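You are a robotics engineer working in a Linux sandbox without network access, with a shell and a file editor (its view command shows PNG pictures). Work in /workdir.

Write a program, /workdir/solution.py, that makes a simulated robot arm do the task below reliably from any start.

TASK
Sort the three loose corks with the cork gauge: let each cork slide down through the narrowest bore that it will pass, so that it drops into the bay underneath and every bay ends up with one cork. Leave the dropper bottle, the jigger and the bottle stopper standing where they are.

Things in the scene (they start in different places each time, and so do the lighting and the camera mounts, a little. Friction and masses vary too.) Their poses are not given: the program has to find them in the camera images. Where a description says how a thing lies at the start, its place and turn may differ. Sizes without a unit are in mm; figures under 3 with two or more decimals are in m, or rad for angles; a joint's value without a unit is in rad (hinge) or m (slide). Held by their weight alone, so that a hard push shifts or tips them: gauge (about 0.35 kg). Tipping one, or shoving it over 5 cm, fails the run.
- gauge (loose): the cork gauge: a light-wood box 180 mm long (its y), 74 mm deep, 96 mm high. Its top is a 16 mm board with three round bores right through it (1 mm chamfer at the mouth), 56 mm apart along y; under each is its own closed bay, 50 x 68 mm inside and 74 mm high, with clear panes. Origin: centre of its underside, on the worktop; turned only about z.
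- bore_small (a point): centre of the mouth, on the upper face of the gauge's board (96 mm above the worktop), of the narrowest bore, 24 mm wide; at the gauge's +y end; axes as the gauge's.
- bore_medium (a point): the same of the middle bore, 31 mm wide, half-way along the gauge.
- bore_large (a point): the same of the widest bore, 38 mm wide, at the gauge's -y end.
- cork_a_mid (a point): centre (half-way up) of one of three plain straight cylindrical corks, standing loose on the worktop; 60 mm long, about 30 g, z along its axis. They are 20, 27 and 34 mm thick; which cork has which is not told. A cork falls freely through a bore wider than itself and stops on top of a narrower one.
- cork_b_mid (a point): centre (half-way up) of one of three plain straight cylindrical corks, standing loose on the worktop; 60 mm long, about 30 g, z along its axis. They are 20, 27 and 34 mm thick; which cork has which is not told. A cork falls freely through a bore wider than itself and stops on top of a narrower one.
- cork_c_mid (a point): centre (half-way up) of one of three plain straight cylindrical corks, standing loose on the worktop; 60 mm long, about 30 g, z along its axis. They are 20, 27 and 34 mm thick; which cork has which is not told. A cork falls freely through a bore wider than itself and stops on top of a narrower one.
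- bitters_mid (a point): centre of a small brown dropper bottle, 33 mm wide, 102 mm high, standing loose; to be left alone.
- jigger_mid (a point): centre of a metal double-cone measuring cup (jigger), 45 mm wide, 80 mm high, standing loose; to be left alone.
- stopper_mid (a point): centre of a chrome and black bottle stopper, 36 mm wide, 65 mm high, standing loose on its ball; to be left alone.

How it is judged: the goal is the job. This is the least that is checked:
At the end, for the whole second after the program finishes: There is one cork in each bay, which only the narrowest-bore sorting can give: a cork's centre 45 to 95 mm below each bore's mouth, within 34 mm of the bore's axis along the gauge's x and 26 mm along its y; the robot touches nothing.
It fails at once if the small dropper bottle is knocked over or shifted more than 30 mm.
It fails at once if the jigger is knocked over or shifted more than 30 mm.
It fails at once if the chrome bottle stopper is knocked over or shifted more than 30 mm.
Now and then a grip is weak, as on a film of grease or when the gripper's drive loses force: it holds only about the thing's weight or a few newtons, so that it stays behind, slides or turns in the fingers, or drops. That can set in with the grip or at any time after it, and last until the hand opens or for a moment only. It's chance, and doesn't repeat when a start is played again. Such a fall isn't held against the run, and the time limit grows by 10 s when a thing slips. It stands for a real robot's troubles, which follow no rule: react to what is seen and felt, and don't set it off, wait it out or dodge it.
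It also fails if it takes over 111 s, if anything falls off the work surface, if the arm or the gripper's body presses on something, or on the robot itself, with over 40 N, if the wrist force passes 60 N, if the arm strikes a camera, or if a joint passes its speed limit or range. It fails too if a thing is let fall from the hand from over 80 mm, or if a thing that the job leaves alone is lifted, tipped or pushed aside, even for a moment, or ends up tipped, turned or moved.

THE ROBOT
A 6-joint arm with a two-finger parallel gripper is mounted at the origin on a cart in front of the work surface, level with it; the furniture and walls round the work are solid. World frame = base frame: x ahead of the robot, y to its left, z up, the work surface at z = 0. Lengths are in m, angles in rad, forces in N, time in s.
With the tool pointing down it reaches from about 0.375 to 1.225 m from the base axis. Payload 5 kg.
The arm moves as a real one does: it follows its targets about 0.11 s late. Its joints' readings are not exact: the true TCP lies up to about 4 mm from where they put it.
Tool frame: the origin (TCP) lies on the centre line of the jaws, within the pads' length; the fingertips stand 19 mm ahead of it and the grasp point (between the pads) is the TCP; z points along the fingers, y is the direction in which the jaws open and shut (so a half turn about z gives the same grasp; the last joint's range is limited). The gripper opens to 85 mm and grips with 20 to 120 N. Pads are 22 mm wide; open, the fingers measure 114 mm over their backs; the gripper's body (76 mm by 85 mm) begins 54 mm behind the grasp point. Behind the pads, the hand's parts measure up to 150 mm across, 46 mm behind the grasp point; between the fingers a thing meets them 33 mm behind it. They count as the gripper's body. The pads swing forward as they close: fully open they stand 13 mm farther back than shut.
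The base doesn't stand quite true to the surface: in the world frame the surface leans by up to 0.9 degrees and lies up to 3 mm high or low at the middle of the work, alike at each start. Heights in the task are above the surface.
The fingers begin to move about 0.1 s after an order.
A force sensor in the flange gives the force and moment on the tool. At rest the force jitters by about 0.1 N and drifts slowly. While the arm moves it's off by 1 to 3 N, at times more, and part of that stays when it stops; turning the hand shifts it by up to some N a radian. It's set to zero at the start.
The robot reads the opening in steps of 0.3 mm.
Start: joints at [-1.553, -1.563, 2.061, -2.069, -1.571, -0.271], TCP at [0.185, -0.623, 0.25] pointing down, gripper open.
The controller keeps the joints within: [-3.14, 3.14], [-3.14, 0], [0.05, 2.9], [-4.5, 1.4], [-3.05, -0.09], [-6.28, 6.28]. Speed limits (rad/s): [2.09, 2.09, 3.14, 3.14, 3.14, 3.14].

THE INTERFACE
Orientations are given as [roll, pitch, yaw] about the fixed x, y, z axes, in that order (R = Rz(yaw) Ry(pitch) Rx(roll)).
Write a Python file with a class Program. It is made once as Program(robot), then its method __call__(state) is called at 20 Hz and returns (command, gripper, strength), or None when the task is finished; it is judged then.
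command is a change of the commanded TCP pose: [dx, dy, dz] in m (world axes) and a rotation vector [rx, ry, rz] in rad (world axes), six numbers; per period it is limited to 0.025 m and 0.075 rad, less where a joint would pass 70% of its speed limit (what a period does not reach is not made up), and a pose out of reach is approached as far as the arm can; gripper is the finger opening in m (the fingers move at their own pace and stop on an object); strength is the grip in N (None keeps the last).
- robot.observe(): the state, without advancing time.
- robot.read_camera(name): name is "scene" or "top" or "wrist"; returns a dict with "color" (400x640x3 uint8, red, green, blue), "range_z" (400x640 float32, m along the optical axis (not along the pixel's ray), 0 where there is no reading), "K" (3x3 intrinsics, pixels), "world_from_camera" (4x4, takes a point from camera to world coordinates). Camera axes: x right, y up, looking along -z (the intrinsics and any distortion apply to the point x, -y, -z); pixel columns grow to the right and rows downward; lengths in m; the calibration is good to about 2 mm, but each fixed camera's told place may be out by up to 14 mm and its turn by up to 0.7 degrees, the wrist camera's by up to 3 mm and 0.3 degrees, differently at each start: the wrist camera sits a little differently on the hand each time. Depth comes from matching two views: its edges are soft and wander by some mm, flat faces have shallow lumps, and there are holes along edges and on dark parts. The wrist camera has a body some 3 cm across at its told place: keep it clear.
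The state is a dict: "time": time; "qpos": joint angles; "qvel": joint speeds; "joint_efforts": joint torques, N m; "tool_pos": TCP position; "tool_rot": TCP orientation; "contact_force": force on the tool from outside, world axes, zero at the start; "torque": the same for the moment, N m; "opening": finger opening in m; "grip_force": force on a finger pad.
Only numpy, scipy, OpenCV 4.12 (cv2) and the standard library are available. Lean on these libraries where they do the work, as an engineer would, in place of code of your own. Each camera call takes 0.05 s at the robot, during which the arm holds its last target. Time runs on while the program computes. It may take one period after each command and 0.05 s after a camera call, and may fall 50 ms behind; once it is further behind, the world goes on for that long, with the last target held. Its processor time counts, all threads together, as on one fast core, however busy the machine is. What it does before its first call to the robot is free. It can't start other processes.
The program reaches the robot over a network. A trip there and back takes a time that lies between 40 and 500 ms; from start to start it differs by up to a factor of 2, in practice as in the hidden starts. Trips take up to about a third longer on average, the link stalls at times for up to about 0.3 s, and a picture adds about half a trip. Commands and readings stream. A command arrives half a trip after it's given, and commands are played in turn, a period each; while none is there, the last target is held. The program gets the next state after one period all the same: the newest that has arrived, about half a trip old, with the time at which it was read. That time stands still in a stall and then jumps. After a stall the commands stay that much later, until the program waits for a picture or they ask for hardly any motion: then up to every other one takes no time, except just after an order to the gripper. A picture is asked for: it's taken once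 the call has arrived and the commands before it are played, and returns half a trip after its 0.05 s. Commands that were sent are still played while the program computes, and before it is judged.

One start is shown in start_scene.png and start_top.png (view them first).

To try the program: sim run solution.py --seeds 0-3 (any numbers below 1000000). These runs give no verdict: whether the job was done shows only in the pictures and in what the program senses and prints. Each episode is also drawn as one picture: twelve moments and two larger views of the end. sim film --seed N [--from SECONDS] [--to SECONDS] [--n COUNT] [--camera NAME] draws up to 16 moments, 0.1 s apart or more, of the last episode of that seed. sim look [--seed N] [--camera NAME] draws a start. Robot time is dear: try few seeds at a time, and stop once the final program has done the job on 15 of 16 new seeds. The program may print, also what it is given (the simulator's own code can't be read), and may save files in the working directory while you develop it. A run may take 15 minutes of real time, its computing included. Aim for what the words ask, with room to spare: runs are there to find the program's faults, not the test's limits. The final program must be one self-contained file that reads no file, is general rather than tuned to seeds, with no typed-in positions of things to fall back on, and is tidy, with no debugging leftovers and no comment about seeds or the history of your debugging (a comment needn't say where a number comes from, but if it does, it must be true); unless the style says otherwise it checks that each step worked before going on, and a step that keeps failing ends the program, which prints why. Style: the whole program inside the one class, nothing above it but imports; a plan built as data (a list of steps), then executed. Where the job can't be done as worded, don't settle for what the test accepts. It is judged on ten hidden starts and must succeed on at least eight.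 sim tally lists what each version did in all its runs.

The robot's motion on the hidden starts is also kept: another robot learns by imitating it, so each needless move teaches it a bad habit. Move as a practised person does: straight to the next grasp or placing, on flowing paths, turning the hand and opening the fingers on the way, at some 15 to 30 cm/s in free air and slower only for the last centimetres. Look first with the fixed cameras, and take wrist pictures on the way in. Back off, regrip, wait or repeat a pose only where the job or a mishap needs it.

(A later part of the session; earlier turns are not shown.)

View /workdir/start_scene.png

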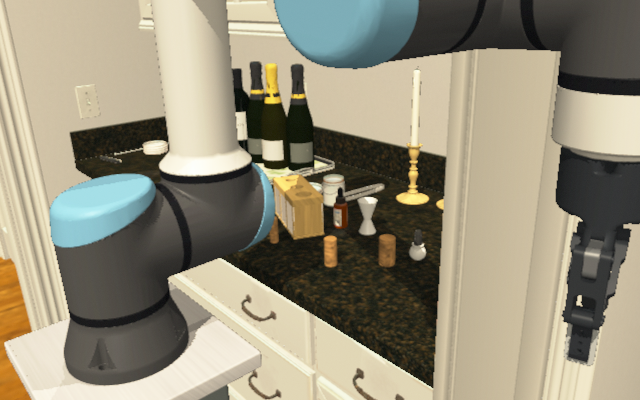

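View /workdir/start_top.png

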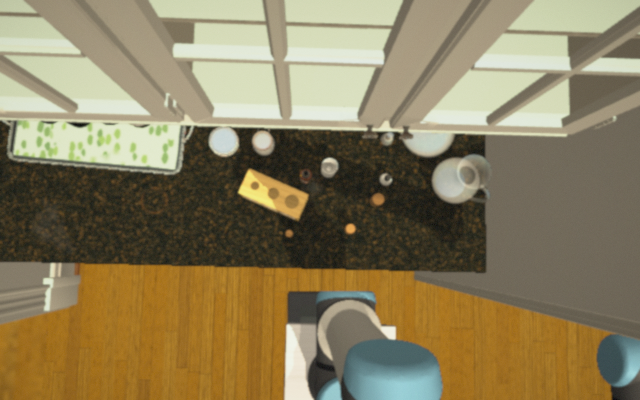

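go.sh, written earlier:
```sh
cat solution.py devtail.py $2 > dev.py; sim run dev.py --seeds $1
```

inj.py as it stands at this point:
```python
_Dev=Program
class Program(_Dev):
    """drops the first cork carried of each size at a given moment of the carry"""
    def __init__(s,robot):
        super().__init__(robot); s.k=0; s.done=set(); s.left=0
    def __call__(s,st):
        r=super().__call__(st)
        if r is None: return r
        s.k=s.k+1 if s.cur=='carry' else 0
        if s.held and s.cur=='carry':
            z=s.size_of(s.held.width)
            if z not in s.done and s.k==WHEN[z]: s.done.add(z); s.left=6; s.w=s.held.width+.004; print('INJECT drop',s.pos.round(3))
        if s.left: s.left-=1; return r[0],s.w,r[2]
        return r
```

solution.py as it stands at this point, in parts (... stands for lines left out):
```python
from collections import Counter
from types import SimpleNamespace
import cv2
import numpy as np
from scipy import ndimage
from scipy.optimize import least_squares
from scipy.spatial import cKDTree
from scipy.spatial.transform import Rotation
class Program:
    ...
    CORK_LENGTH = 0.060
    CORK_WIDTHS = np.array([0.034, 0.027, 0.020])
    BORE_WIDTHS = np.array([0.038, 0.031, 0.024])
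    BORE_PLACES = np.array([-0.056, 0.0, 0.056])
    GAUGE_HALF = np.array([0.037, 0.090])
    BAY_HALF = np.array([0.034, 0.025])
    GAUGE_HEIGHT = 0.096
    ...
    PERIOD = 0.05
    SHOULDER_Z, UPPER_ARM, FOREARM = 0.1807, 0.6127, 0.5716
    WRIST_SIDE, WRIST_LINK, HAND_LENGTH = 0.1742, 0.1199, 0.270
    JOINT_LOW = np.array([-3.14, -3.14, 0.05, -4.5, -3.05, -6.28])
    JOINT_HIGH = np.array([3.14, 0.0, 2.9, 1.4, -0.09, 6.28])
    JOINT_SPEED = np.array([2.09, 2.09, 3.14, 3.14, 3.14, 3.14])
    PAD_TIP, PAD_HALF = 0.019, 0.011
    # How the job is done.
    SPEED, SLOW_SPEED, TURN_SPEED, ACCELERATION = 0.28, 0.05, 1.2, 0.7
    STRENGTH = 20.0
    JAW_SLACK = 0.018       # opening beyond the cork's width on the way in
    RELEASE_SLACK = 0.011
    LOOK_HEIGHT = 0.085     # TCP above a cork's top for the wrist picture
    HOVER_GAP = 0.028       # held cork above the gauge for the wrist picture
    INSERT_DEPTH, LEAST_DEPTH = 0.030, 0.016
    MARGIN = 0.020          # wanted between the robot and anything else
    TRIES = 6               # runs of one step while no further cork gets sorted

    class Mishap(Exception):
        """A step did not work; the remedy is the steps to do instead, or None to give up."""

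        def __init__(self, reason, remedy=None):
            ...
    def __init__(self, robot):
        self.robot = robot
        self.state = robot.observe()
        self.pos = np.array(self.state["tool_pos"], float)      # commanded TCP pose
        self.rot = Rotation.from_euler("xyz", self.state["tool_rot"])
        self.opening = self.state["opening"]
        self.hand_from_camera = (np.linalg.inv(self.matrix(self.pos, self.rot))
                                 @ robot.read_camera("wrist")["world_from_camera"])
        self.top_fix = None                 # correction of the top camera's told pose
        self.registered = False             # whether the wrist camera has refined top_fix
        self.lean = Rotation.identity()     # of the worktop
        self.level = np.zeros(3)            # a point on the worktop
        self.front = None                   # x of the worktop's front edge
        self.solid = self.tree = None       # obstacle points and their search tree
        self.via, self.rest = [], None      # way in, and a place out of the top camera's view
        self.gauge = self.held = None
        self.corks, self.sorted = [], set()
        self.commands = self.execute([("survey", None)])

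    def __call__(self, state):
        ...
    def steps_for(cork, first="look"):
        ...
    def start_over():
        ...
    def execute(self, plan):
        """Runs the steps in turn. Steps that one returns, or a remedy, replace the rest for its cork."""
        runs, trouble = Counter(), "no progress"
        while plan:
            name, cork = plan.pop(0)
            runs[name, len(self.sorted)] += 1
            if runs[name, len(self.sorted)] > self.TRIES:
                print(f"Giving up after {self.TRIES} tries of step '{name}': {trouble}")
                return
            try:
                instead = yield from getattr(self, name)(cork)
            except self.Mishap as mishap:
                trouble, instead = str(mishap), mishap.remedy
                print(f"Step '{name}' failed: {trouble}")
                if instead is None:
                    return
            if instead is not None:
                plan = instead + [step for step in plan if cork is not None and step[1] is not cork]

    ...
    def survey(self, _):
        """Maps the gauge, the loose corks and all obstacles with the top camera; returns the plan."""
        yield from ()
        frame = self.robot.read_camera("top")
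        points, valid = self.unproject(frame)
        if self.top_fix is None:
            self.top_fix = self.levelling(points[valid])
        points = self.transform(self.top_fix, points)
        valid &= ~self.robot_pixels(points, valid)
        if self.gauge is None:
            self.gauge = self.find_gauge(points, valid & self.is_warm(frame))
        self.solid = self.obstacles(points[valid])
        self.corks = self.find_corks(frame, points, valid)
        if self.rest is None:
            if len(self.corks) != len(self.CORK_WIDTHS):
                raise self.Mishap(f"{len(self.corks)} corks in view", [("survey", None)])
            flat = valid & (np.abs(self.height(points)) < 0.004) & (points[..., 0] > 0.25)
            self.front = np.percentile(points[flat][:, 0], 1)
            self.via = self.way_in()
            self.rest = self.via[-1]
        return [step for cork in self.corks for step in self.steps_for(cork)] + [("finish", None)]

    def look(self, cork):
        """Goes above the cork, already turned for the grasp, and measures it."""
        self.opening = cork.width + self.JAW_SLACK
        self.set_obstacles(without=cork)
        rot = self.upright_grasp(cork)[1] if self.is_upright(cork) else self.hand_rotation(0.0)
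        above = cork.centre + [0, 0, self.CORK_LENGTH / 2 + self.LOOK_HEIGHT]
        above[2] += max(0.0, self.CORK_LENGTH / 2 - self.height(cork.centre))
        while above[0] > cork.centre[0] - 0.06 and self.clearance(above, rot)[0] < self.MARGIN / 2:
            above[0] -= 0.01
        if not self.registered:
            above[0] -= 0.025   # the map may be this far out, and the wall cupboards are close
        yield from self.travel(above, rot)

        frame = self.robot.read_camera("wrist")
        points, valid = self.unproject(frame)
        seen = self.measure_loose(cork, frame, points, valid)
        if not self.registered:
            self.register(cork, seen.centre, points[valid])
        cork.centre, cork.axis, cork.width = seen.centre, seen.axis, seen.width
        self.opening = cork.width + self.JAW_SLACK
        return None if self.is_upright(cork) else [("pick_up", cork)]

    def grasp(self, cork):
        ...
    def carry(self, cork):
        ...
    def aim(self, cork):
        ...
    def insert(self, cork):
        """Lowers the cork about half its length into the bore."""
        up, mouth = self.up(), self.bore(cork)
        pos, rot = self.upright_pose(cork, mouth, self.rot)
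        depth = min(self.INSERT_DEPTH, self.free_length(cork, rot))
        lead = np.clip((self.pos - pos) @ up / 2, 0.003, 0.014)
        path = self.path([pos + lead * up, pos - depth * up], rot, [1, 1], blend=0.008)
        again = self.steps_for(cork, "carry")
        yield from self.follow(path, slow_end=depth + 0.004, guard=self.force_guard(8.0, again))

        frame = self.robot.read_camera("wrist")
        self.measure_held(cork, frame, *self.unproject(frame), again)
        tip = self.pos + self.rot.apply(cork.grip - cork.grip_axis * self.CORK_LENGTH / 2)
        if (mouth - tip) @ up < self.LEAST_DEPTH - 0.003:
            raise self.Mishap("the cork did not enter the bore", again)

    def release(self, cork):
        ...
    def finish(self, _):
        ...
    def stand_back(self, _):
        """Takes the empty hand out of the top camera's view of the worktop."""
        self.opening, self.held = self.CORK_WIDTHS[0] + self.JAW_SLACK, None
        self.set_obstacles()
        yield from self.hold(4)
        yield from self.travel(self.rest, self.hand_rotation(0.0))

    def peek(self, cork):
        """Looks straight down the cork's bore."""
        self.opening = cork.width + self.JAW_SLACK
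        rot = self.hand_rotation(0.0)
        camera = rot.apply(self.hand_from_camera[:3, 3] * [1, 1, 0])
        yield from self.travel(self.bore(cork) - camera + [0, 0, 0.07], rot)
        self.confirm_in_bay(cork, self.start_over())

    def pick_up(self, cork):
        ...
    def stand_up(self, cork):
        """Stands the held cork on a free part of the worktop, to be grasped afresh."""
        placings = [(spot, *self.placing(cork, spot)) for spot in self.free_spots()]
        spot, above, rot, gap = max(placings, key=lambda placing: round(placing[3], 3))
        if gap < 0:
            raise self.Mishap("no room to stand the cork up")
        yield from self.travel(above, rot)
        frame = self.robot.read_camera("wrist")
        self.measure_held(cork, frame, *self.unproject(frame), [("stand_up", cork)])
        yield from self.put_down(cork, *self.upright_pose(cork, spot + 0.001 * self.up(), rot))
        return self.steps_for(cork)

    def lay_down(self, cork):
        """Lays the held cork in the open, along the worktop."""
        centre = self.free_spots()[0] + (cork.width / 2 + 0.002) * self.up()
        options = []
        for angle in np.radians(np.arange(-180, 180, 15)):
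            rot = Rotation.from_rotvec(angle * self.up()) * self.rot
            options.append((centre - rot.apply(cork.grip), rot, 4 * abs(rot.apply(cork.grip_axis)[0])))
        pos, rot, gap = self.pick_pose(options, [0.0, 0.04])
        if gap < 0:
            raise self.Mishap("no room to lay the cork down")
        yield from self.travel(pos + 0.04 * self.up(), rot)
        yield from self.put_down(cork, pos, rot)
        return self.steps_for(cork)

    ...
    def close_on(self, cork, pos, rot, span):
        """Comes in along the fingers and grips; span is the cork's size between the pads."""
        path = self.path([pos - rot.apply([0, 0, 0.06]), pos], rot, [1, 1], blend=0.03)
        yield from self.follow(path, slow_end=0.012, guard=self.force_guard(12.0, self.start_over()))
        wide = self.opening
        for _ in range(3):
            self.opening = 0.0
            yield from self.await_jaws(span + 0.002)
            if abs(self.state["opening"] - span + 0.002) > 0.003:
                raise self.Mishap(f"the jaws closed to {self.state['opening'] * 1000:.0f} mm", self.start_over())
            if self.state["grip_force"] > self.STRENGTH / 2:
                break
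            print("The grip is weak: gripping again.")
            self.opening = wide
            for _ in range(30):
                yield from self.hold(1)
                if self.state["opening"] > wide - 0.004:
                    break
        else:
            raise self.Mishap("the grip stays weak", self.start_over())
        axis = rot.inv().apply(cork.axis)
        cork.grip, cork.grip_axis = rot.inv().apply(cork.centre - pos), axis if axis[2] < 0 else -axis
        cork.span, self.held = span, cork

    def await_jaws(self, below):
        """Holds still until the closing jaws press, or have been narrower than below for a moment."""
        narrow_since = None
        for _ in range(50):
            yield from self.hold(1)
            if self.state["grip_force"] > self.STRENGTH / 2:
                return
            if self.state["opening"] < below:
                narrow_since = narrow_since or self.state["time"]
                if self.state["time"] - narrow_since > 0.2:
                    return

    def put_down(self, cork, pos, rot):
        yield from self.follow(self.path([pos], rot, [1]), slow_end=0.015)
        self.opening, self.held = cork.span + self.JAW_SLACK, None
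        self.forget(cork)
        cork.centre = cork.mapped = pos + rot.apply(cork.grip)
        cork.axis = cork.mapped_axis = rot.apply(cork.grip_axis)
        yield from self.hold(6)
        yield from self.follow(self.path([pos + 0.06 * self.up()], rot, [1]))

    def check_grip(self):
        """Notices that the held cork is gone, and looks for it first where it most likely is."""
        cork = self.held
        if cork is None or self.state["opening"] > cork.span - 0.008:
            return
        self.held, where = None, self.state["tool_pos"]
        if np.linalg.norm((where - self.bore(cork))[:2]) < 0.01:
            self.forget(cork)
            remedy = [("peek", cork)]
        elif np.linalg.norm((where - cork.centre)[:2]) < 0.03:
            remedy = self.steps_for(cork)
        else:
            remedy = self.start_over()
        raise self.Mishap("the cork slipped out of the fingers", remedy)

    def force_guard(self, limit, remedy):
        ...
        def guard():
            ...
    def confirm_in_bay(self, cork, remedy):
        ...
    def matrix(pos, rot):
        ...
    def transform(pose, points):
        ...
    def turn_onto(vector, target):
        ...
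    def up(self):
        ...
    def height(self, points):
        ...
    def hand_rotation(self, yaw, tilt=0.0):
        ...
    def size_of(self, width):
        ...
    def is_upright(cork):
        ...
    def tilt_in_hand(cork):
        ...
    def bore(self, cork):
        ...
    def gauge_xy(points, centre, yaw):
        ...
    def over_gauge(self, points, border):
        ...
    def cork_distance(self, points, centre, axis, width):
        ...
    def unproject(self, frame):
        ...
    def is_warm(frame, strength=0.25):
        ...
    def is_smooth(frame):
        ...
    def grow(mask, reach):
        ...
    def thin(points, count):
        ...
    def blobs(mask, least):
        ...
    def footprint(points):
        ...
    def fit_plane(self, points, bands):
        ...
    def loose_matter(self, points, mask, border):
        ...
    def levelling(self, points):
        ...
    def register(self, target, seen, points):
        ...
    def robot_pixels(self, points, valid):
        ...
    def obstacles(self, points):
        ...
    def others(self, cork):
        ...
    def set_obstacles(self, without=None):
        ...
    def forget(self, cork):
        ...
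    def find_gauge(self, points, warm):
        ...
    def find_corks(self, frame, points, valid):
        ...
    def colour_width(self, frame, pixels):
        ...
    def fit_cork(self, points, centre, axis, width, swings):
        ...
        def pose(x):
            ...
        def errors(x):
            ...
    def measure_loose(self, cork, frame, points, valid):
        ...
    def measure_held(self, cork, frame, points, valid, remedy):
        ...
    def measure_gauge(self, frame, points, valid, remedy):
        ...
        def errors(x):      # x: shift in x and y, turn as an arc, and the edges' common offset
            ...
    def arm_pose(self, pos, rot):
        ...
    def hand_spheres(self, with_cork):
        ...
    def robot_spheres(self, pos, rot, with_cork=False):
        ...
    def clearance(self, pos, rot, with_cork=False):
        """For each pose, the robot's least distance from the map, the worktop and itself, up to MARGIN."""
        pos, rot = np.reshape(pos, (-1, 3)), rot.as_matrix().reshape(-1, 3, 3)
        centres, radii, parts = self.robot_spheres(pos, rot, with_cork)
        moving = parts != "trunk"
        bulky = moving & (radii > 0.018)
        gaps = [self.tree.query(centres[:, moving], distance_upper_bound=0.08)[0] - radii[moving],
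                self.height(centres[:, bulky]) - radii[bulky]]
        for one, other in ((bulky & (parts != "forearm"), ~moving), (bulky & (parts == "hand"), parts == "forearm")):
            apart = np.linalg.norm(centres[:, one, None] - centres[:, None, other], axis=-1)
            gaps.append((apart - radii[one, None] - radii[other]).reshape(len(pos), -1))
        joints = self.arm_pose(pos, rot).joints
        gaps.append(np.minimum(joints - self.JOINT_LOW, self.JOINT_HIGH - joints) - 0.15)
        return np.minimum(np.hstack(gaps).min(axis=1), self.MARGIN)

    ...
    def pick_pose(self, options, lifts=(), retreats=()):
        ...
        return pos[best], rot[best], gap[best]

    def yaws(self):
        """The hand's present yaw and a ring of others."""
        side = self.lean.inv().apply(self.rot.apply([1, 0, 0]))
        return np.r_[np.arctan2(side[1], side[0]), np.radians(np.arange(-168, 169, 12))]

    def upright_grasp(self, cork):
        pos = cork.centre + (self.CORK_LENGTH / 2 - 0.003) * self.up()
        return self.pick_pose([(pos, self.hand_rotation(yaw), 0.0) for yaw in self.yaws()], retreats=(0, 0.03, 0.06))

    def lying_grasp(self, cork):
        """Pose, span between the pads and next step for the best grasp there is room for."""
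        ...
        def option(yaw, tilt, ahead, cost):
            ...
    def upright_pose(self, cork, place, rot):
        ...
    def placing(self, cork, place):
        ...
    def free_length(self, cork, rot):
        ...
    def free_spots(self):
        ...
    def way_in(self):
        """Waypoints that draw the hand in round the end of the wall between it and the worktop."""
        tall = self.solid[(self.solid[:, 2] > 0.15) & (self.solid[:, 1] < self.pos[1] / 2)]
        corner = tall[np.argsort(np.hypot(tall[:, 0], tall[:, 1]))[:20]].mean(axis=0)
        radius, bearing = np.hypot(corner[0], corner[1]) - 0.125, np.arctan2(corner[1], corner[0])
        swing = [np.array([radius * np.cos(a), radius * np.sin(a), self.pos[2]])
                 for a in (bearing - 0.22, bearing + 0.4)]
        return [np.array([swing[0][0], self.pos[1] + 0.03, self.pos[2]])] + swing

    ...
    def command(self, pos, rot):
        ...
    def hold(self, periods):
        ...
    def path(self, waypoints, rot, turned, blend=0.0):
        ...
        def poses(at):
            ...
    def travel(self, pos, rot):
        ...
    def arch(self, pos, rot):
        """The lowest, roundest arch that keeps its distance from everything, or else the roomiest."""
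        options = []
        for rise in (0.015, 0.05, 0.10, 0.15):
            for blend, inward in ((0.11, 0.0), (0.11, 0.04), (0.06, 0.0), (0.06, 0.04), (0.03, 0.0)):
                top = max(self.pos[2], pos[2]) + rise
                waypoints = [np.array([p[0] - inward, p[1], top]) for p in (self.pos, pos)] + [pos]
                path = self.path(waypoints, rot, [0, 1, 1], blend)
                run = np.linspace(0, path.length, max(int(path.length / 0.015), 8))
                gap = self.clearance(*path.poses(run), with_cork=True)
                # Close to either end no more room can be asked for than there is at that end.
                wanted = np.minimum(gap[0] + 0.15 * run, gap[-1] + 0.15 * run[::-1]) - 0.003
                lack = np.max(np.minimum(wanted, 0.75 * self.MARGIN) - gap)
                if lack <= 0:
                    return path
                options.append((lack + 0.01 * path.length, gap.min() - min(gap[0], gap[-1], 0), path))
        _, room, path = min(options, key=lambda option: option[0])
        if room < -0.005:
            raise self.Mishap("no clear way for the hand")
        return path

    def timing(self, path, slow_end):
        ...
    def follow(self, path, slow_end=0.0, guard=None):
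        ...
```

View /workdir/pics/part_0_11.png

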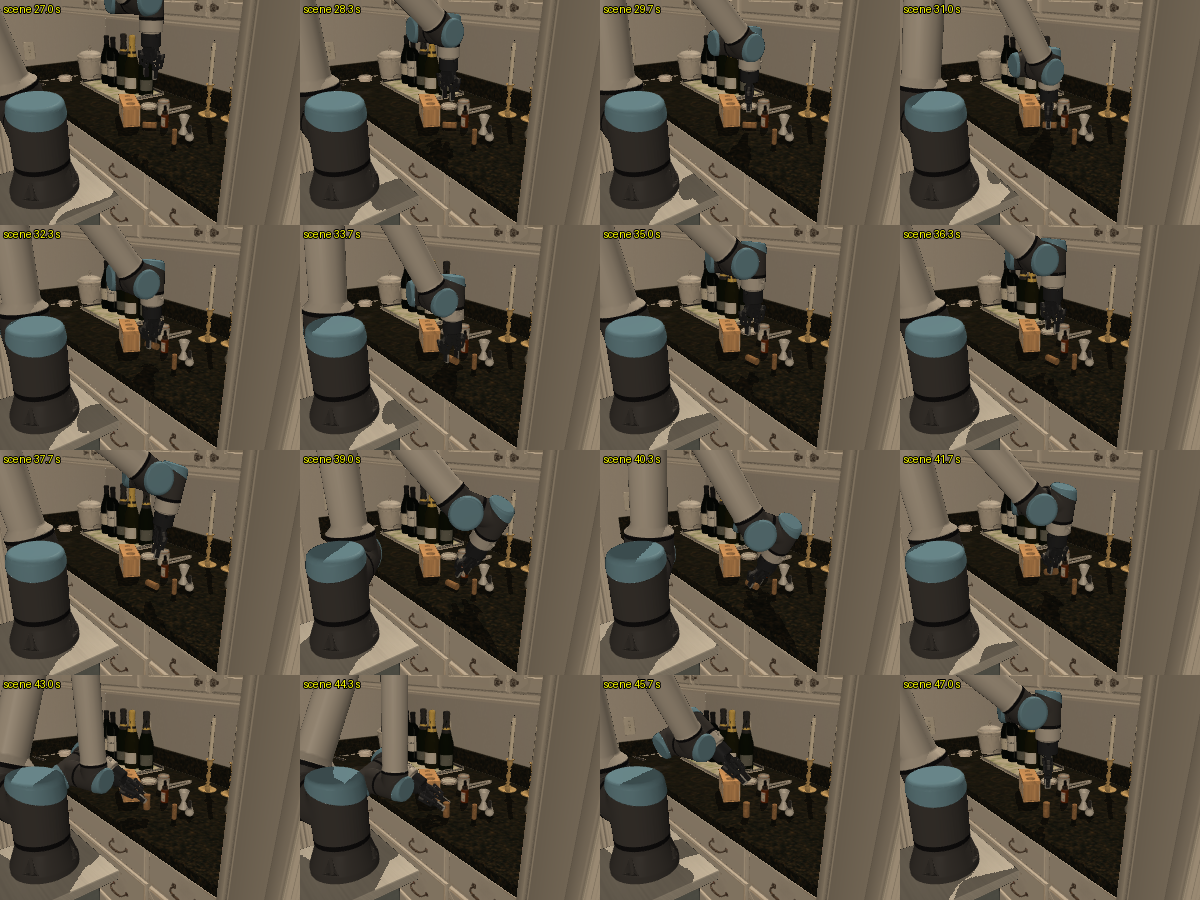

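```bash
cd /workdir; python3 - <<'E'
s=open('solution.py').read()
def rep(a,b):
    global s
    assert s.count(a)==1,a
    s=s.replace(a,b)
rep("gaps.append((apart - radii[one, None] - radii[other]).reshape(len(pos), -1))","gaps.append((apart - radii[one, None] - radii[other] - self.MARGIN).reshape(len(pos), -1))")
rep('''        while above[0] > cork.centre[0] - 0.06 and self.clearance(above, rot)[0] < self.MARGIN / 2:
            above[0] -= 0.01
''','''        above, rot = self.clear_of_cupboards(above, rot)
''')
rep('''    def upright_grasp(self, cork):''','''    def clear_of_cupboards(self, pos, rot):
        """The pose, drawn back or leant back as little as leaves the wrist some room."""
        for back, tilt in ((0, 0), (0.01, 0), (0.02, 0), (0.03, 0), (0.03, 0.15), (0.04, 0.3), (0.05, 0.45)):
            pose = pos - [back, 0, 0], Rotation.from_euler("y", -tilt) * rot
            if self.clearance(*pose)[0] >= self.MARGIN / 2:
                return pose
        raise self.Mishap("no room for the hand above the cork")

    def upright_grasp(self, cork):''')
rep('''        return self.pick_pose([(pos, self.hand_rotation(yaw), 0.0) for yaw in self.yaws()], retreats=(0, 0.03, 0.06))
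''','''        options = [(pos, self.hand_rotation(yaw), 0.0) for yaw in self.yaws()]
        options.append((pos, self.hand_rotation(0.0, 0.25), 3.0))   # for a cork under the cupboards
        return self.pick_pose(options, retreats=(0, 0.03, 0.06))
''')
rep("(0.06, 0.04), (0.03, 0.0)):","(0.06, 0.04), (0.03, 0.0), (0.06, 0.09)):")
rep('''        self.opening, self.held = self.CORK_WIDTHS[0] + self.JAW_SLACK, None
        self.set_obstacles()
        yield from self.hold(4)
''','''        self.set_obstacles()
''')
rep("camera + [0, 0, 0.07], rot)\n        self.confirm_in_bay(cork, self.start_over())","camera + [0, 0, 0.09], rot)\n        self.confirm_in_bay(cork, self.start_over() if self.corks else None)")
a=s.index("        wide = self.opening\n"); b=s.index("        axis = rot.inv().apply(cork.axis)")
s=s[:a]+'''        wide = self.opening
        for _ in range(3):
            yield from self.close_jaws(span + 0.002)
            gap = self.state["opening"]
            fits = span - 0.005 < gap < span + 0.002
            if fits and self.state["grip_force"] > self.STRENGTH / 2:
                break
            yield from self.open_jaws(wide)
            if not fits:
                raise self.Mishap(f"the jaws closed to {gap * 1000:.0f} mm", self.start_over())
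            print("The grip is weak: gripping again.")
        else:
            raise self.Mishap("the grip stays weak", self.start_over())
'''+s[b:]
rep('''    def await_jaws(self, below):
        """Holds still until the closing jaws press, or have been narrower than below for a moment."""
        narrow_since = None
''','''    def open_jaws(self, opening):
        self.opening = opening
        for _ in range(30):
            yield from self.hold(1)
            if self.state["opening"] > opening - 0.004:
                return

    def close_jaws(self, below):
        """Closes until the jaws press, or have been narrower than below for a moment."""
        self.opening, narrow_since = 0.0, None
''')
rep('''        self.opening, self.held = cork.span + self.JAW_SLACK, None
        self.forget(cork)
        cork.centre''','''        self.held = None
        self.forget(cork)
        cork.centre''')
rep("        yield from self.hold(6)\n","        yield from self.open_jaws(cork.span + self.JAW_SLACK)\n")
rep('''        self.held, where = None, self.state["tool_pos"]
''','''        self.opening, self.held, where = cork.span + self.JAW_SLACK, None, self.state["tool_pos"]
''')
rep("0.030, 0.016","0.030, 0.017"); rep("self.LEAST_DEPTH - 0.003","self.LEAST_DEPTH - 0.002")
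open('solution.py','w').write(s)
E
cat > inj2.py <<'E'
_Dev=Program
class Program(_Dev):
    """large: jam; medium: turned in hand unknown to the program; small: smaller turn"""
    def __init__(s,robot):
        s.did=set(); super().__init__(robot)
    def measure_gauge(s,*a):
        g=super().measure_gauge(*a)
        if 'jam' not in s.did: s.did.add('jam'); g.centre=g.centre+[.005,.002,0]; print('INJECT jam')
        return g
    def close_on(s,cork,pos,rot,span):
        z=s.size_of(cork.width)
        if z>0 and z not in s.did:
            s.did.add(z); print('INJECT turn')
            yield from super().close_on(cork,pos,rot*Rotation.from_euler('y',[0,.5,-.22][z]),span)
            cork.grip=np.array([0,0,.027]);cork.grip_axis=np.array([0,0,-1.])
        else: yield from super().close_on(cork,pos,rot,span)
E
sh go.sh 12 inj2.py | grep -v -e ' release  $' -e ' finish'
cat > inj3.py <<'E'
_Dev=Program
class Program(_Dev):
    """drops: large just before/over gauge, medium in the insertion, small over the gauge"""
    def __init__(s,robot):
        super().__init__(robot); s.done=set(); s.left=0
    def __call__(s,st):
        r=super().__call__(st)
        if r is None: return r
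        if s.held:
            z=s.size_of(s.held.width); d=np.linalg.norm((s.pos-s.bore(s.held))[:2])
            if z not in s.done and [s.cur=='carry' and d<.075, s.cur=='insert' and s.pos[2]<.165, s.cur=='carry' and d<.12][z]:
                s.done.add(z); s.left=3; s.w=s.held.width+.004; print('INJECT drop',s.pos.round(3))
        if s.left: s.left-=1; return r[0],s.w,r[2]
        return r
E
sh go.sh 13,14 inj3.py | grep -v -e ' release  $' -e ' finish'
```

```text
seed 12: stopped at 34.93 s: the arm or the gripper's body pressed on something with over 40 N (arm wrist2 on wall_cabinet_c11) (34.93 s, 0.58 s of it while the program computed)
  peaks (forces smoothed over 0.04 s; joint_speed as a share of its limit): {'wrist_N': 53.2, 'joint_speed': 0.43}
  printed:
      0.3 survey [([0.429, 0.064, 0.03], 0.034, True), ([0.486, -0.118, 0.03], 0.027, True), ([0.534, 0.048, 0.03], 0.02, True)] 
      0.3 look c=[0.427 0.056 0.032] w=0.034 ax=[0. 0. 1.] d=[-0.   0.  -0.1] yaw=[180.   0.  -0.] ['L0.90 gap20']
      4.6 grasp  dF=[1.9 2.3 3.9] 
      6.6 carry minGF=19.4 open=0.0318 ['L0.33 gap20']
    INJECT jam
      8.3 aim grip=[ 0.8 -1.5 27.4] tilt=0.2 g=[477.6 335.  100.9] -22.4 
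      8.7 insert grip=[ 0.8 -1.5 27.4] tilt=0.2 g=[477.6 335.  100.9] -22.4 dF=[13.2  5.2 44.7] 
    Step 'insert' failed: met resistance on the way down
      9.6 carry minGF=21.6 open=0.0318 
     10.5 aim grip=[-3.8 -1.2 17.3] tilt=-0.6 g=[472.8 333.  101. ] -22.3 
     10.9 insert grip=[-3.8 -1.2 17.2] tilt=-0.4 g=[472.8 333.  101. ] -22.3 dF=[1.5 1.  2.2] 
     12.8 look c=[ 0.484 -0.12   0.032] w=0.027 ax=[ 0.   -0.02  1.  ] d=[-0.8  5.6  1.9] yaw=[-179.    0.    0.] ['L0.43 gap2']
    INJECT turn
     15.3 grasp  dF=[1.9 3.1 2.8] ['L0.18 gap-8']
     17.7 carry minGF=19.5 open=0.0248 ['L0.57 gap-1']
     20.3 aim grip=[-11.9  -2.5  25.2] tilt=27.8 g=[472.8 333.  101. ] -22.3 
    Step 'aim' failed: the cork has slid or turned in the fingers
     20.7 stand_up grip=[-11.9  -1.9  25.2] tilt=28.8 g=[472.8 333.  101. ] -22.3 ['L0.28 gap19']
     24.6 look c=[0.401 0.49  0.036] w=0.027 ax=[ 0.   -0.02  1.  ] d=[-1.7 -1.7 -4.5] yaw=[-179.    0.    0.] ['L0.15 gap20']
     25.7 grasp  dF=[1.8 2.6 1.9] 
     27.7 carry minGF=19.5 open=0.0248 ['L0.28 gap19']
     29.2 aim grip=[ 1.  -1.2 27.3] tilt=0.0 g=[472.6 333.6 100.8] -22.3 
     29.6 insert grip=[ 1.1 -1.4 27.3] tilt=-0.4 g=[472.6 333.6 100.8] -22.3 dF=[1.3 2.9 1.4] 
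     31.5 look c=[0.531 0.044 0.033] w=0.02 ax=[ 0.   -0.02  1.  ] d=[-1.2  4.2  1. ] yaw=[-179.    0.    0.] ['L0.32 gap-0']
    INJECT turn
     33.7 grasp  dF=[0.6 3.4 0.9] ['L0.11 gap-22']
seed 12 drawn, picture: /workdir/pics/film_21_12.png
1 run
seed 13: ran (76.0 s, 0.92 s of it while the program computed)
  peaks (forces smoothed over 0.04 s; joint_speed as a share of its limit): {'wrist_N': 4.36, 'joint_speed': 0.52}
  printed:
      0.3 survey [([0.445, 0.148, 0.03], 0.034, True), ([0.456, 0.038, 0.03], 0.027, True), ([0.476, -0.078, 0.03], 0.02, True)] 
      0.3 look c=[0.425 0.139 0.032] w=0.034 ax=[0. 0. 1.] d=[-0.   0.  -0.1] yaw=[180.   0.   0.] ['L0.97 gap20']
      4.9 grasp  dF=[1.6 1.1 4.4] 
    INJECT drop [0.481 0.255 0.199]
      7.0 carry minGF=0.0 open=0.0381 ['L0.30 gap20']
      8.6 aim grip=[-0. -0. 27.] tilt=-0.1 g=[525.4 365.8 100.4] -18.2 
    Step 'aim' failed: the cork slipped out of the fingers
      9.2 peek  
    Step 'peek' failed: the 34 mm cork is not to be seen in its bay
     10.0 stand_back  ['L0.61 gap20']
     13.2 survey [([0.469, 0.219, 0.033], 0.034, True), ([0.435, 0.027, 0.031], 0.027, True), ([0.458, -0.09, 0.03], 0.02, True)] 
     13.2 look c=[0.466 0.219 0.033] w=0.034 ax=[ 0.   -0.01  1.  ] d=[-2.3  0.4 -0.1] yaw=[-179.   -0.   24.] ['L0.56 gap20']
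     16.3 grasp  dF=[1.9 2.5 4. ] 
     18.5 carry minGF=19.6 open=0.0318 ['L0.22 gap20']
     19.9 aim grip=[ 0.2  0.1 27.4] tilt=-0.0 g=[524.6 365.3 100.3] -19.3 
     20.4 insert grip=[ 0.3  0.1 27.4] tilt=-0.3 g=[524.6 365.3 100.3] -19.3 dF=[1.3 1.2 1.8] 
     22.4 look c=[0.437 0.029 0.032] w=0.027 ax=[ 0.   -0.01  1.  ] d=[2.3 2.7 0.2] yaw=[-179.   -0.   24.] ['L0.31 gap2']
     24.7 grasp  dF=[2.3 1.2 4.4] 
     26.8 carry minGF=19.4 open=0.0248 ['L0.45 gap20']
     29.0 aim grip=[-0.2  0.3 27.5] tilt=-0.3 g=[524.1 365.3 100.3] -19.2 
    INJECT drop [0.524 0.365 0.162]
     29.5 insert grip=[-0.2  0.3 27.5] tilt=-0.3 g=[524.1 365.3 100.3] -19.2 dF=[1.6 1.9 1.5] 
    Step 'insert' failed: the cork slipped out of the fingers
     30.6 peek  ['L0.18 gap4']
     31.8 look c=[ 0.462 -0.087  0.031] w=0.02 ax=[ 0.   -0.01  1.  ] d=[4.6 3.1 0.6] yaw=[-179.    0.    0.] ['L0.51 gap20']
     34.7 grasp  dF=[1.6 1.5 2.3] 
    INJECT drop [0.524 0.301 0.201]
     36.8 carry minGF=0.0 open=0.0169 ['L0.62 gap17']
     39.4 aim grip=[-0. -0. 27.] tilt=0.0 g=[524.1 365.3 100.3] -19.2 
    Step 'aim' failed: the cork slipped out of the fingers
     40.1 peek  
    Step 'peek' failed: the 20 mm cork is not to be seen in its bay
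     41.0 stand_back  ['L0.72 gap20']
     44.6 survey [([0.518, 0.355, 0.111], 0.02, False)] 
     44.6 look c=[0.517 0.357 0.11 ] w=0.02 ax=[-0.26  0.97  0.01] d=[-0.7  2.  -1.4] yaw=[-179.    0.    0.] ['L0.64 gap20']
     48.0 pick_up  ['L0.20 gap20']
     51.8 lay_down  ['L0.24 gap2']
     55.2 look c=[0.412 0.435 0.014] w=0.02 ax=[-0.01  1.    0.01] d=[-2.2 -1.9 -3.4] yaw=[-179.    0.    0.] ['L0.19 gap20']
     56.5 pick_up  ['L0.46 gap20']
     61.2 stand_up grip=[-4.4  0.4 26. ] tilt=45.7 g=[524.1 365.3 100.3] -19.2 ['L0.43 gap20']
     65.9 look c=[0.413 0.454 0.035] w=0.02 ax=[ 0.   -0.01  1.  ] d=[-1.1 -1.9 -1.7] yaw=[-180.   -0.   48.] ['L0.22 gap20']
     67.2 grasp  dF=[1.8 2.3 1.7] 
     69.4 carry minGF=19.5 open=0.0177 ['L0.25 gap17']
     70.9 aim grip=[ 0.4  0.1 27.2] tilt=-0.3 g=[523.5 365.9 100.4] -19.5 
     71.4 insert grip=[ 0.7  0.1 27.2] tilt=-0.7 g=[523.5 365.9 100.4] -19.5 dF=[0.9 1.6 1.7] 
    All three corks are in their bays.
    saved 222593803
seed 14: ran (69.08 s, 0.94 s of it while the program computed)
  peaks (forces smoothed over 0.04 s; joint_speed as a share of its limit): {'wrist_N': 4.81, 'joint_speed': 0.52}
  printed:
      0.3 survey [([0.495, 0.047, 0.03], 0.034, True), ([0.51, -0.083, 0.03], 0.027, True), ([0.489, 0.138, 0.03], 0.02, True)] 
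      0.3 look c=[0.492 0.036 0.03 ] w=0.034 ax=[0. 0. 1.] d=[ 0.  -0.   0.2] yaw=[180.   0.   0.] ['L0.91 gap20']
      4.7 grasp  dF=[2.1 1.9 4.4] 
    INJECT drop [0.456 0.13  0.198]
      6.7 carry minGF=0.0 open=0.0356 ['L0.28 gap20']
      8.2 aim grip=[ 0. -0. 27.] tilt=-0.1 g=[430.4 247.8  98.7] 2.7 
    Step 'aim' failed: the cork slipped out of the fingers
      8.6 peek  
    Step 'peek' failed: the 34 mm cork is not to be seen in its bay
      9.5 stand_back  ['L0.48 gap20']
     12.2 survey [([0.448, 0.092, 0.03], 0.034, True), ([0.507, -0.094, 0.027], 0.027, True), ([0.485, 0.125, 0.031], 0.02, True)] 
     12.2 look c=[0.448 0.09  0.03 ] w=0.034 ax=[ 0.   -0.02  1.  ] d=[-0.  -1.5 -0.2] yaw=[-179.   -0.   36.] ['L0.46 gap20']
     14.8 grasp  dF=[2.6 1.3 5.1] 
     16.9 carry minGF=19.4 open=0.0318 ['L0.22 gap20']
     18.3 aim grip=[ 0.3 -0.9 26.9] tilt=0.1 g=[430.6 246.8  97.5] 3.1 
     18.7 insert grip=[ 0.5 -1.  26.9] tilt=-0.4 g=[430.6 246.8  97.5] 3.1 dF=[2.5 1.2 1.6] 
     20.6 look c=[ 0.506 -0.096  0.029] w=0.027 ax=[ 0.   -0.02  1.  ] d=[-0.3 -1.9  1.5] yaw=[-179.   -0.   36.] ['L0.31 gap4']
     22.8 grasp  dF=[1.6 1.4 3.5] 
     24.7 carry minGF=19.5 open=0.0248 ['L0.46 gap10']
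     26.8 aim grip=[-0.2 -0.6 26.6] tilt=0.1 g=[430.  246.5  97.2] 3.0 
    INJECT drop [0.431 0.245 0.163]
     27.3 insert grip=[-0.2 -0.6 26.6] tilt=0.1 g=[430.  246.5  97.2] 3.0 dF=[2.1 1.1 2.7] 
    Step 'insert' failed: the cork slipped out of the fingers
     28.4 peek  ['L0.21 gap4']
     29.7 look c=[0.486 0.126 0.03 ] w=0.02 ax=[ 0.   -0.02  1.  ] d=[ 1.3  1.2 -0.3] yaw=[-179.    1.  -36.] ['L0.27 gap20']
     31.7 grasp  dF=[1.8 2.9 2.7] 
    INJECT drop [0.461 0.2   0.197]
     33.6 carry minGF=0.0 open=0.0000 ['L0.29 gap20']
    Step 'carry' failed: the cork slipped out of the fingers
     35.3 stand_back  ['L0.61 gap20']
     38.0 survey [([0.448, 0.254, 0.109], 0.02, False)] 
     38.0 look c=[0.444 0.253 0.106] w=0.02 ax=[-0.32  0.95  0.01] d=[-3.7 -1.6 -2.4] yaw=[-179.    0.    0.] ['L0.52 gap20']
     40.9 pick_up  ['L0.31 gap20']
     44.9 lay_down  ['L0.30 gap6']
     48.5 look c=[0.434 0.453 0.012] w=0.02 ax=[-0.07  1.    0.02] d=[-3.4 -1.  -6. ] yaw=[-179.    0.    0.] ['L0.40 gap20']
     50.4 pick_up  ['L0.47 gap20']
     55.0 stand_up grip=[-4.4 -0.8 25.8] tilt=46.0 g=[430.  246.5  97.2] 3.0 ['L0.43 gap20']
     59.4 look c=[0.436 0.465 0.033] w=0.02 ax=[ 0.   -0.02  1.  ] d=[-1.3 -2.9 -4.3] yaw=[-179.   -1.   48.] ['L0.22 gap20']
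     60.7 grasp  dF=[1.2 1.3 2.5] 
     62.7 carry minGF=19.5 open=0.0177 ['L0.27 gap20']
     64.2 aim grip=[ 0.2 -0.7 26.6] tilt=0.4 g=[429.7 245.5  96.9] 3.0 
     64.6 insert grip=[ 0.1 -0.8 26.6] tilt=0.6 g=[429.7 245.5  96.9] 3.0 dF=[1.  2.4 1.6] 
    All three corks are in their bays.
    saved 222585743
seed 13 drawn, picture: /workdir/pics/film_23_13.png
seed 14 drawn, picture: /workdir/pics/film_23_14.png
2 run
```

```bash
cd /workdir; python3 - <<'E'
s=open('solution.py').read()
def rep(a,b):
    global s
    assert s.count(a)==1,a
    s=s.replace(a,b)
rep('''        self.measure_held(cork, frame, *self.unproject(frame), [("stand_up", cork)])
        yield from self.put_down(cork, *self.upright_pose(cork, spot + 0.001 * self.up(), rot))
''','''        points, valid = self.unproject(frame)
        self.measure_held(cork, frame, points, valid, [("stand_up", cork)])
        worktop = self.height(points[valid & (np.linalg.norm(points - spot, axis=-1) < 0.1)])
        worktop = worktop[np.abs(worktop) < 0.012]
        spot = spot + (np.median(worktop) + 0.0015 if len(worktop) > 200 else 0.004) * self.up()
        yield from self.put_down(cork, *self.upright_pose(cork, spot, rot))
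''')
rep("(cork.width / 2 + 0.002) * self.up()","(cork.width / 2 + 0.003) * self.up()")
rep('''        points, valid = self.unproject(frame)
        points = points[self.is_smooth(frame)]
''','''        points = self.unproject(frame)[0][self.is_smooth(frame)]
''')
rep('''        """Runs the steps in turn. Steps that one returns, or a remedy, replace the rest for its cork."""''',
'''        """Runs the steps, each a generator of commands, in turn.

        Steps that one returns, or its mishap's remedy, replace the remaining steps for its cork
        (or the whole plan, if it concerns no one cork).
        """''')
open('solution.py','w').write(s)
E
sed -i 's/\[0,.5,-.22\]/[0,.5,.22]/; s/if .jam. not in s.did/if 0/' inj2.py
sh go.sh 15 inj2.py | grep -v -e ' release  $' -e ' finish'
cat solution.py > sv.py; cat >> sv.py <<'E'
_B=Program
class Program(_B):
    def __call__(s,st):
        W=[];cw=s.colour_width; s.colour_width=lambda *a:(W.append(round(cw(*a)*1e3)) or cw(*a))
        fs=[];rc=s.robot.read_camera
        class R:
            def read_camera(_,n): fs.append(rc(n)); return fs[-1]
        s.robot=R()
        try: list(s.survey(None))
        except s.Mishap as e: print('FAIL',e)
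        import pickle,time; pickle.dump((st,fs[0]),open('/workdir/d/top_%d.pkl'%(time.time()*1e3%1e9),'wb'))
        g=[]
        for c in s.corks:
            s.opening=c.width+.018;s.set_obstacles(c);p,r,gap=s.upright_grasp(c);g.append((round(c.centre[0]*1e3),round(gap*1e3),np.degrees(r.as_euler('xyz'))[1:].round().tolist()))
        print(sorted(W),s.gauge.centre[:2].round(2),round((np.degrees(s.gauge.yaw)+180)%360-180),s.via[1].round(3)[:2],g)
E
sim run sv.py --seeds 100-123 | grep -v -e peaks -e printed -e drawn -e ': ran'
```

```text
seed 15: ran (38.8 s, 0.77 s of it while the program computed)
  peaks (forces smoothed over 0.04 s; joint_speed as a share of its limit): {'wrist_N': 4.39, 'joint_speed': 0.51}
  printed:
      0.2 survey [([0.438, 0.018, 0.03], 0.034, True), ([0.512, 0.047, 0.03], 0.027, True), ([0.507, -0.069, 0.03], 0.02, True)] 
      0.2 look c=[0.436 0.019 0.032] w=0.034 ax=[0. 0. 1.] d=[-0.   0.  -0.1] yaw=[180.   0.   0.] ['L0.86 gap20']
      4.2 grasp  dF=[2.  3.  5.7] 
      6.1 carry minGF=19.4 open=0.0318 ['L0.31 gap20']
      7.7 aim grip=[ 0.4 -3.9 27.1] tilt=0.1 g=[446.2 265.5 100. ] -27.4 
      8.2 insert grip=[ 0.4 -3.6 27.1] tilt=-0.3 g=[446.2 265.5 100. ] -27.4 dF=[1.5 1.3 1.3] 
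     10.1 look c=[0.509 0.047 0.032] w=0.027 ax=[ 0.01 -0.02  1.  ] d=[-1.6 -1.1  0.6] yaw=[-179.    0.    0.] ['L0.21 gap3']
    INJECT turn
     11.7 grasp  dF=[2.5 2.1 2.3] ['L0.18 gap3']
     13.8 carry minGF=19.5 open=0.0248 ['L0.36 gap-10']
     15.6 aim grip=[-11.5  -5.2  26.2] tilt=28.7 g=[446.2 265.5 100. ] -27.4 
    Step 'aim' failed: the cork has slid or turned in the fingers
     15.9 stand_up grip=[-11.9  -4.9  26.1] tilt=29.7 g=[446.2 265.5 100. ] -27.4 ['L0.30 gap17']
     19.9 look c=[0.399 0.464 0.035] w=0.027 ax=[ 0.01 -0.02  1.  ] d=[-1.2 -0.2  0. ] yaw=[-179.    0.    0.] ['L0.15 gap20']
     21.0 grasp  dF=[1.5 2.1 2.3] 
     22.9 carry minGF=19.5 open=0.0248 ['L0.31 gap20']
     24.4 aim grip=[ 1.1 -3.9 27.4] tilt=0.0 g=[445.8 265.7 100. ] -27.3 
     24.8 insert grip=[ 1.3 -4.  27.4] tilt=-0.5 g=[445.8 265.7 100. ] -27.3 dF=[1.2 1.1 2.4] 
     26.6 look c=[ 0.505 -0.07   0.032] w=0.02 ax=[ 0.01 -0.02  1.  ] d=[-0.2 -2.8  1.5] yaw=[-179.    0.    0.] ['L0.35 gap-1']
    INJECT turn
     28.8 grasp  dF=[1.9 2.3 2.4] ['L0.11 gap20']
     30.7 carry minGF=19.2 open=0.0177 ['L0.50 gap20']
     33.0 aim grip=[-4.7 -3.3 26.8] tilt=11.9 g=[445.6 266.2 100.1] -27.2 
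    Step 'aim' failed: the cork is not over its bore
     33.4 carry minGF=19.2 open=0.0177 
     34.2 aim grip=[-4.5 -3.6 26.9] tilt=11.6 g=[445.  266.5  99.5] -27.2 
     34.5 insert grip=[-4.5 -3.7 26.9] tilt=11.5 g=[445.  266.5  99.5] -27.2 dF=[1.6 1.3 1.4] 
    All three corks are in their bays.
    saved 222677704
seed 15 drawn, picture: /workdir/pics/film_24_15.png
1 run
    [21, 27, 35] [0.42 0.34] -27 [ 0.099 -0.368] [(470, 20, [0.0, 0.0]), (529, 20, [0.0, 0.0]), (518, 20, [0.0, 0.0])]
    [19, 28, 35] [0.48 0.32] -7 [ 0.105 -0.356] [(509, 20, [0.0, 0.0]), (458, 20, [0.0, 0.0]), (456, 20, [0.0, 0.0])]
    [20, 27, 34] [0.48 0.29] -17 [ 0.119 -0.348] [(464, 20, [0.0, 0.0]), (544, 17, [0.0, 0.0]), (457, 20, [0.0, 0.0])]
    [21, 29, 36] [0.41 0.27] 4 [ 0.112 -0.33 ] [(505, 20, [0.0, 0.0]), (522, 20, [0.0, 0.0]), (463, 20, [0.0, 0.0])]
    [21, 27, 35] [0.45 0.33] -23 [ 0.098 -0.345] [(504, 18, [0.0, 48.0]), (511, 20, [-0.0, -48.0]), (410, 20, [0.0, 0.0])]
    [21, 28, 36] [0.49 0.31] -10 [ 0.115 -0.334] [(473, 20, [0.0, 0.0]), (477, 20, [0.0, 0.0]), (526, 20, [0.0, 0.0])]
    [23, 28, 35] [0.44 0.3 ] -13 [ 0.102 -0.355] [(416, 20, [0.0, 0.0]), (489, 20, [0.0, 0.0]), (515, 20, [0.0, 0.0])]
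    [21, 28, 34] [0.49 0.25] -1 [ 0.104 -0.362] [(452, 17, [0.0, 0.0]), (470, 19, [0.0, 0.0]), (426, 20, [0.0, 0.0])]
    [21, 27, 35] [0.47 0.25] -17 [ 0.107 -0.36 ] [(458, 20, [0.0, 0.0]), (510, 20, [0.0, 0.0]), (477, 20, [0.0, 0.0])]
    [21, 28, 35] [0.5  0.28] -16 [ 0.101 -0.368] [(518, 19, [0.0, 0.0]), (494, 20, [0.0, 0.0]), (477, 20, [0.0, 0.0])]
    [20, 28, 34] [0.43 0.34] -9 [ 0.089 -0.346] [(458, 20, [0.0, 0.0]), (465, 20, [0.0, 0.0]), (475, 20, [0.0, 0.0])]
    [22, 28, 35] [0.46 0.23] -3 [ 0.102 -0.361] [(419, 20, [0.0, 0.0]), (486, 20, [0.0, 0.0]), (519, 20, [0.0, 0.0])]
    [20, 27, 34] [0.51 0.39] -28 [ 0.11  -0.339] [(499, 20, [0.0, 0.0]), (522, 20, [0.0, 0.0]), (410, 20, [0.0, 0.0])]
    [21, 27, 35] [0.45 0.31] -5 [ 0.113 -0.346] [(519, 20, [0.0, 0.0]), (429, 20, [0.0, 0.0]), (455, 20, [0.0, 0.0])]
    [21, 28, 35] [0.4  0.26] 0 [ 0.093 -0.361] [(412, 18, [0.0, -24.0]), (480, 20, [0.0, 0.0]), (429, 19, [0.0, -36.0])]
    [21, 27, 35] [0.42 0.31] 1 [ 0.099 -0.35 ] [(434, 20, [0.0, 0.0]), (466, 20, [0.0, 0.0]), (400, 20, [0.0, 0.0])]
    [22, 29, 36] [0.46 0.34] 5 [ 0.099 -0.332] [(474, 20, [0.0, 0.0]), (436, 18, [0.0, 0.0]), (447, 20, [0.0, 0.0])]
    [21, 28, 34] [0.42 0.34] -16 [ 0.099 -0.335] [(508, 20, [0.0, 0.0]), (418, 20, [0.0, 0.0]), (461, 20, [0.0, 0.0])]
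    [21, 28, 36] [0.47 0.28] -21 [ 0.101 -0.349] [(433, 20, [0.0, 0.0]), (467, 20, [0.0, 0.0]), (424, 20, [0.0, 0.0])]
    [20, 27, 34] [0.48 0.28] -23 [ 0.106 -0.334] [(490, 20, [0.0, 0.0]), (475, 20, [0.0, 0.0]), (443, 20, [0.0, 0.0])]
    [22, 27, 35] [0.49 0.26] -3 [ 0.106 -0.367] [(458, 20, [0.0, 0.0]), (508, 20, [0.0, 0.0]), (510, 20, [0.0, -72.0])]
    [21, 28, 35] [0.49 0.27] -7 [ 0.095 -0.357] [(454, 20, [0.0, 0.0]), (495, 20, [0.0, 0.0]), (461, 20, [0.0, 0.0])]
    [21, 29, 35] [0.5  0.22] -20 [ 0.092 -0.35 ] [(467, 20, [0.0, 0.0]), (502, 20, [0.0, -24.0]), (431, 17, [0.0, 24.0])]
    [21, 26, 34] [0.47 0.23] -22 [ 0.118 -0.344] [(495, 19, [0.0, -24.0]), (525, 20, [0.0, 0.0]), (438, 20, [0.0, 0.0])]
24 run
```

```bash
cd /workdir; cat > wall.py <<'E'
import pickle,glob,numpy as np
from solution import *
d=pickle.load(open('d/cap0.pkl','rb'))
class R:
    def __init__(s,st,f): s.st=st; s.f=f
    def observe(s): return s.st
    def read_camera(s,n): return s.f if n=='top' else d['wrist']
p=Program(R(d['state'],d['top']));P,ok=p.unproject(d['wrist']);Q=P[p.is_smooth(d['wrist'])];Q=Q[(Q[:,2]>-.3)&(Q[:,2]<.18)&(Q[:,0]>.2)]
for y in np.arange(-.6,-.38,.02):
    m=(Q[:,1]>y)&(Q[:,1]<y+.02); print(round(y,2),m.sum(),np.percentile(Q[m,0],1).round(3) if m.any() else '')
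W=[]
for fn in sorted(glob.glob('d/top_*')):
    st,f=pickle.load(open(fn,'rb'));p=Program(R(st,f));list(p.survey(None));W.append(p)
C=[]
for p in W:
    tall=p.solid[(p.solid[:,2]>.15)&(p.solid[:,1]<-.3)];C.append(tall[np.argsort(np.hypot(tall[:,0],tall[:,1]))[:20]].mean(0))
print(np.mean(C,0),np.std(C,0));cx,cy=np.mean(C,0)[:2]
out=[(cx,y) for y in np.arange(-.56,cy,.004)]+[(x,cy) for x in np.arange(cx,.6,.004)]+[tuple(q) for q in Q[::200,:2]]
wall=np.array([(x,y,z) for x,y in out for z in np.arange(0,1,.01)]);T=cKDTree(wall)
for p in W:
    got=[];p.follow=lambda path:(got.append(path) or iter(()))
    try: list(p.look(p.corks[0]))
    except p.Mishap: pass
    path=got[0];pos,rot=path.poses(p.timing(path,0));c,r,parts=p.robot_spheres(pos,rot.as_matrix());g=T.query(c)[0]-r
    k=np.argmin(g[18:].min(1))+18;print('start %.0f  min0-18 %.0f  later %.0f'%(g[0].min()*1e3,g[:18].min()*1e3,g[k].min()*1e3),pos[k].round(2),parts[g[k].argmin()],g[k].argmin(),'map/self',p.clearance(pos[18:],rot[18:]).min().round(3),'rmin',np.hypot(*pos[:,:2].T).min().round(3))
E
python3 wall.py
```

```text
-0.6 1551 0.32
-0.58 16400 0.239
-0.56 4982 0.237
-0.54 0 
-0.52 0 
-0.5 396 0.249
-0.48 235 0.249
-0.46 1585 0.239
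-0.44 148 0.239
-0.42 0 
-0.4 0 
[ 0.23806601 -0.42808331  0.30935952] [0.00960648 0.01310243 0.06935521]
start 3  min0-18 3  later 37 [ 0.15 -0.33  0.25] hand 4 map/self 0.02 rmin 0.353
start 3  min0-18 3  later 51 [ 0.14 -0.33  0.25] hand 4 map/self 0.02 rmin 0.331
start 3  min0-18 3  later 34 [ 0.16 -0.33  0.25] hand 4 map/self 0.02 rmin 0.35
start 3  min0-18 3  later 31 [ 0.16 -0.34  0.25] hand 4 map/self 0.02 rmin 0.363
start 3  min0-18 3  later 48 [ 0.13 -0.35  0.25] hand 4 map/self 0.02 rmin 0.341
start 3  min0-18 3  later 45 [ 0.14 -0.33  0.25] hand 4 map/self 0.02 rmin 0.336
start 3  min0-18 3  later 33 [ 0.16 -0.33  0.25] hand 4 map/self 0.02 rmin 0.359
start 3  min0-18 3  later 39 [ 0.15 -0.33  0.25] hand 4 map/self 0.02 rmin 0.349
start 3  min0-18 3  later 33 [ 0.16 -0.33  0.25] hand 4 map/self 0.02 rmin 0.358
start 3  min0-18 3  later 30 [ 0.16 -0.33  0.25] hand 4 map/self 0.02 rmin 0.364
start 3  min0-18 3  later 54 [ 0.14 -0.32  0.25] hand 4 map/self 0.02 rmin 0.34
start 3  min0-18 3  later 34 [ 0.16 -0.33  0.25] hand 4 map/self 0.02 rmin 0.358
start 3  min0-18 3  later 46 [ 0.15 -0.33  0.25] hand 4 map/self 0.02 rmin 0.339
start 3  min0-18 3  later 39 [ 0.15 -0.34  0.25] hand 4 map/self 0.02 rmin 0.347
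start 3  min0-18 3  later 41 [ 0.17 -0.32  0.25] hand 4 map/self 0.02 rmin 0.355
start 3  min0-18 3  later 45 [ 0.15 -0.33  0.25] hand 4 map/self 0.02 rmin 0.346
start 3  min0-18 3  later 58 [ 0.14 -0.32  0.25] hand 4 map/self 0.02 rmin 0.33
start 3  min0-18 3  later 56 [ 0.14 -0.32  0.25] hand 4 map/self 0.02 rmin 0.333
start 3  min0-18 3  later 45 [ 0.15 -0.32  0.25] hand 4 map/self 0.02 rmin 0.346
start 3  min0-18 3  later 52 [ 0.14 -0.33  0.25] hand 4 map/self 0.02 rmin 0.334
start 3  min0-18 3  later 28 [ 0.16 -0.34  0.25] hand 4 map/self 0.02 rmin 0.364
start 3  min0-18 3  later 48 [ 0.15 -0.32  0.25] hand 4 map/self 0.02 rmin 0.345
start 3  min0-18 3  later 42 [ 0.15 -0.32  0.25] hand 4 map/self 0.02 rmin 0.352
start 3  min0-18 3  later 42 [ 0.16 -0.32  0.25] hand 4 map/self 0.02 rmin 0.346
```

```bash
cd /workdir; sed -i 's/corner\[1\]) - 0.125/corner[1]) - 0.135/' solution.py; awk 'length>120' solution.py; python3 -m pyflakes solution.py 2>/dev/null; sim run solution.py --seeds 200-207 | grep -v printed
```

```text
seed 200: ran (31.02 s, 0.1 s of it while the program computed)
  peaks (forces smoothed over 0.04 s; joint_speed as a share of its limit): {'wrist_N': 4.41, 'joint_speed': 0.37}
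    All three corks are in their bays.
seed 201: ran (34.03 s, 0.14 s of it while the program computed)
  peaks (forces smoothed over 0.04 s; joint_speed as a share of its limit): {'wrist_N': 3.59, 'joint_speed': 0.39}
    Step 'carry' failed: the cork slipped out of the fingers
    All three corks are in their bays.
seed 202: ran (27.32 s, 0.08 s of it while the program computed)
  peaks (forces smoothed over 0.04 s; joint_speed as a share of its limit): {'wrist_N': 3.8, 'joint_speed': 0.37}
    All three corks are in their bays.
seed 203: ran (28.56 s, 0.2 s of it while the program computed)
  peaks (forces smoothed over 0.04 s; joint_speed as a share of its limit): {'wrist_N': 3.98, 'joint_speed': 0.42}
    All three corks are in their bays.
seed 204: ran (31.52 s, 0.08 s of it while the program computed)
  peaks (forces smoothed over 0.04 s; joint_speed as a share of its limit): {'wrist_N': 4.55, 'joint_speed': 0.37}
    All three corks are in their bays.
seed 205: ran (34.07 s, 0.07 s of it while the program computed)
  peaks (forces smoothed over 0.04 s; joint_speed as a share of its limit): {'wrist_N': 4.05, 'joint_speed': 0.38}
    Step 'carry' failed: the cork slipped out of the fingers
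    All three corks are in their bays.
seed 206: ran (30.26 s, 0.12 s of it while the program computed)
  peaks (forces smoothed over 0.04 s; joint_speed as a share of its limit): {'wrist_N': 3.18, 'joint_speed': 0.39}
    All three corks are in their bays.
seed 207: ran (28.23 s, 0.09 s of it while the program computed)
  peaks (forces smoothed over 0.04 s; joint_speed as a share of its limit): {'wrist_N': 4.21, 'joint_speed': 0.39}
    All three corks are in their bays.
seed 200 drawn, picture: /workdir/pics/film_56_200.png
seed 201 drawn, picture: /workdir/pics/film_56_201.png
seed 202 drawn, picture: /workdir/pics/film_56_202.png
seed 203 drawn, picture: /workdir/pics/film_56_203.png
seed 204 drawn, picture: /workdir/pics/film_56_204.png
seed 205 drawn, picture: /workdir/pics/film_56_205.png
seed 206 drawn, picture: /workdir/pics/film_56_206.png
seed 207 drawn, picture: /workdir/pics/film_56_207.png
8 run
```

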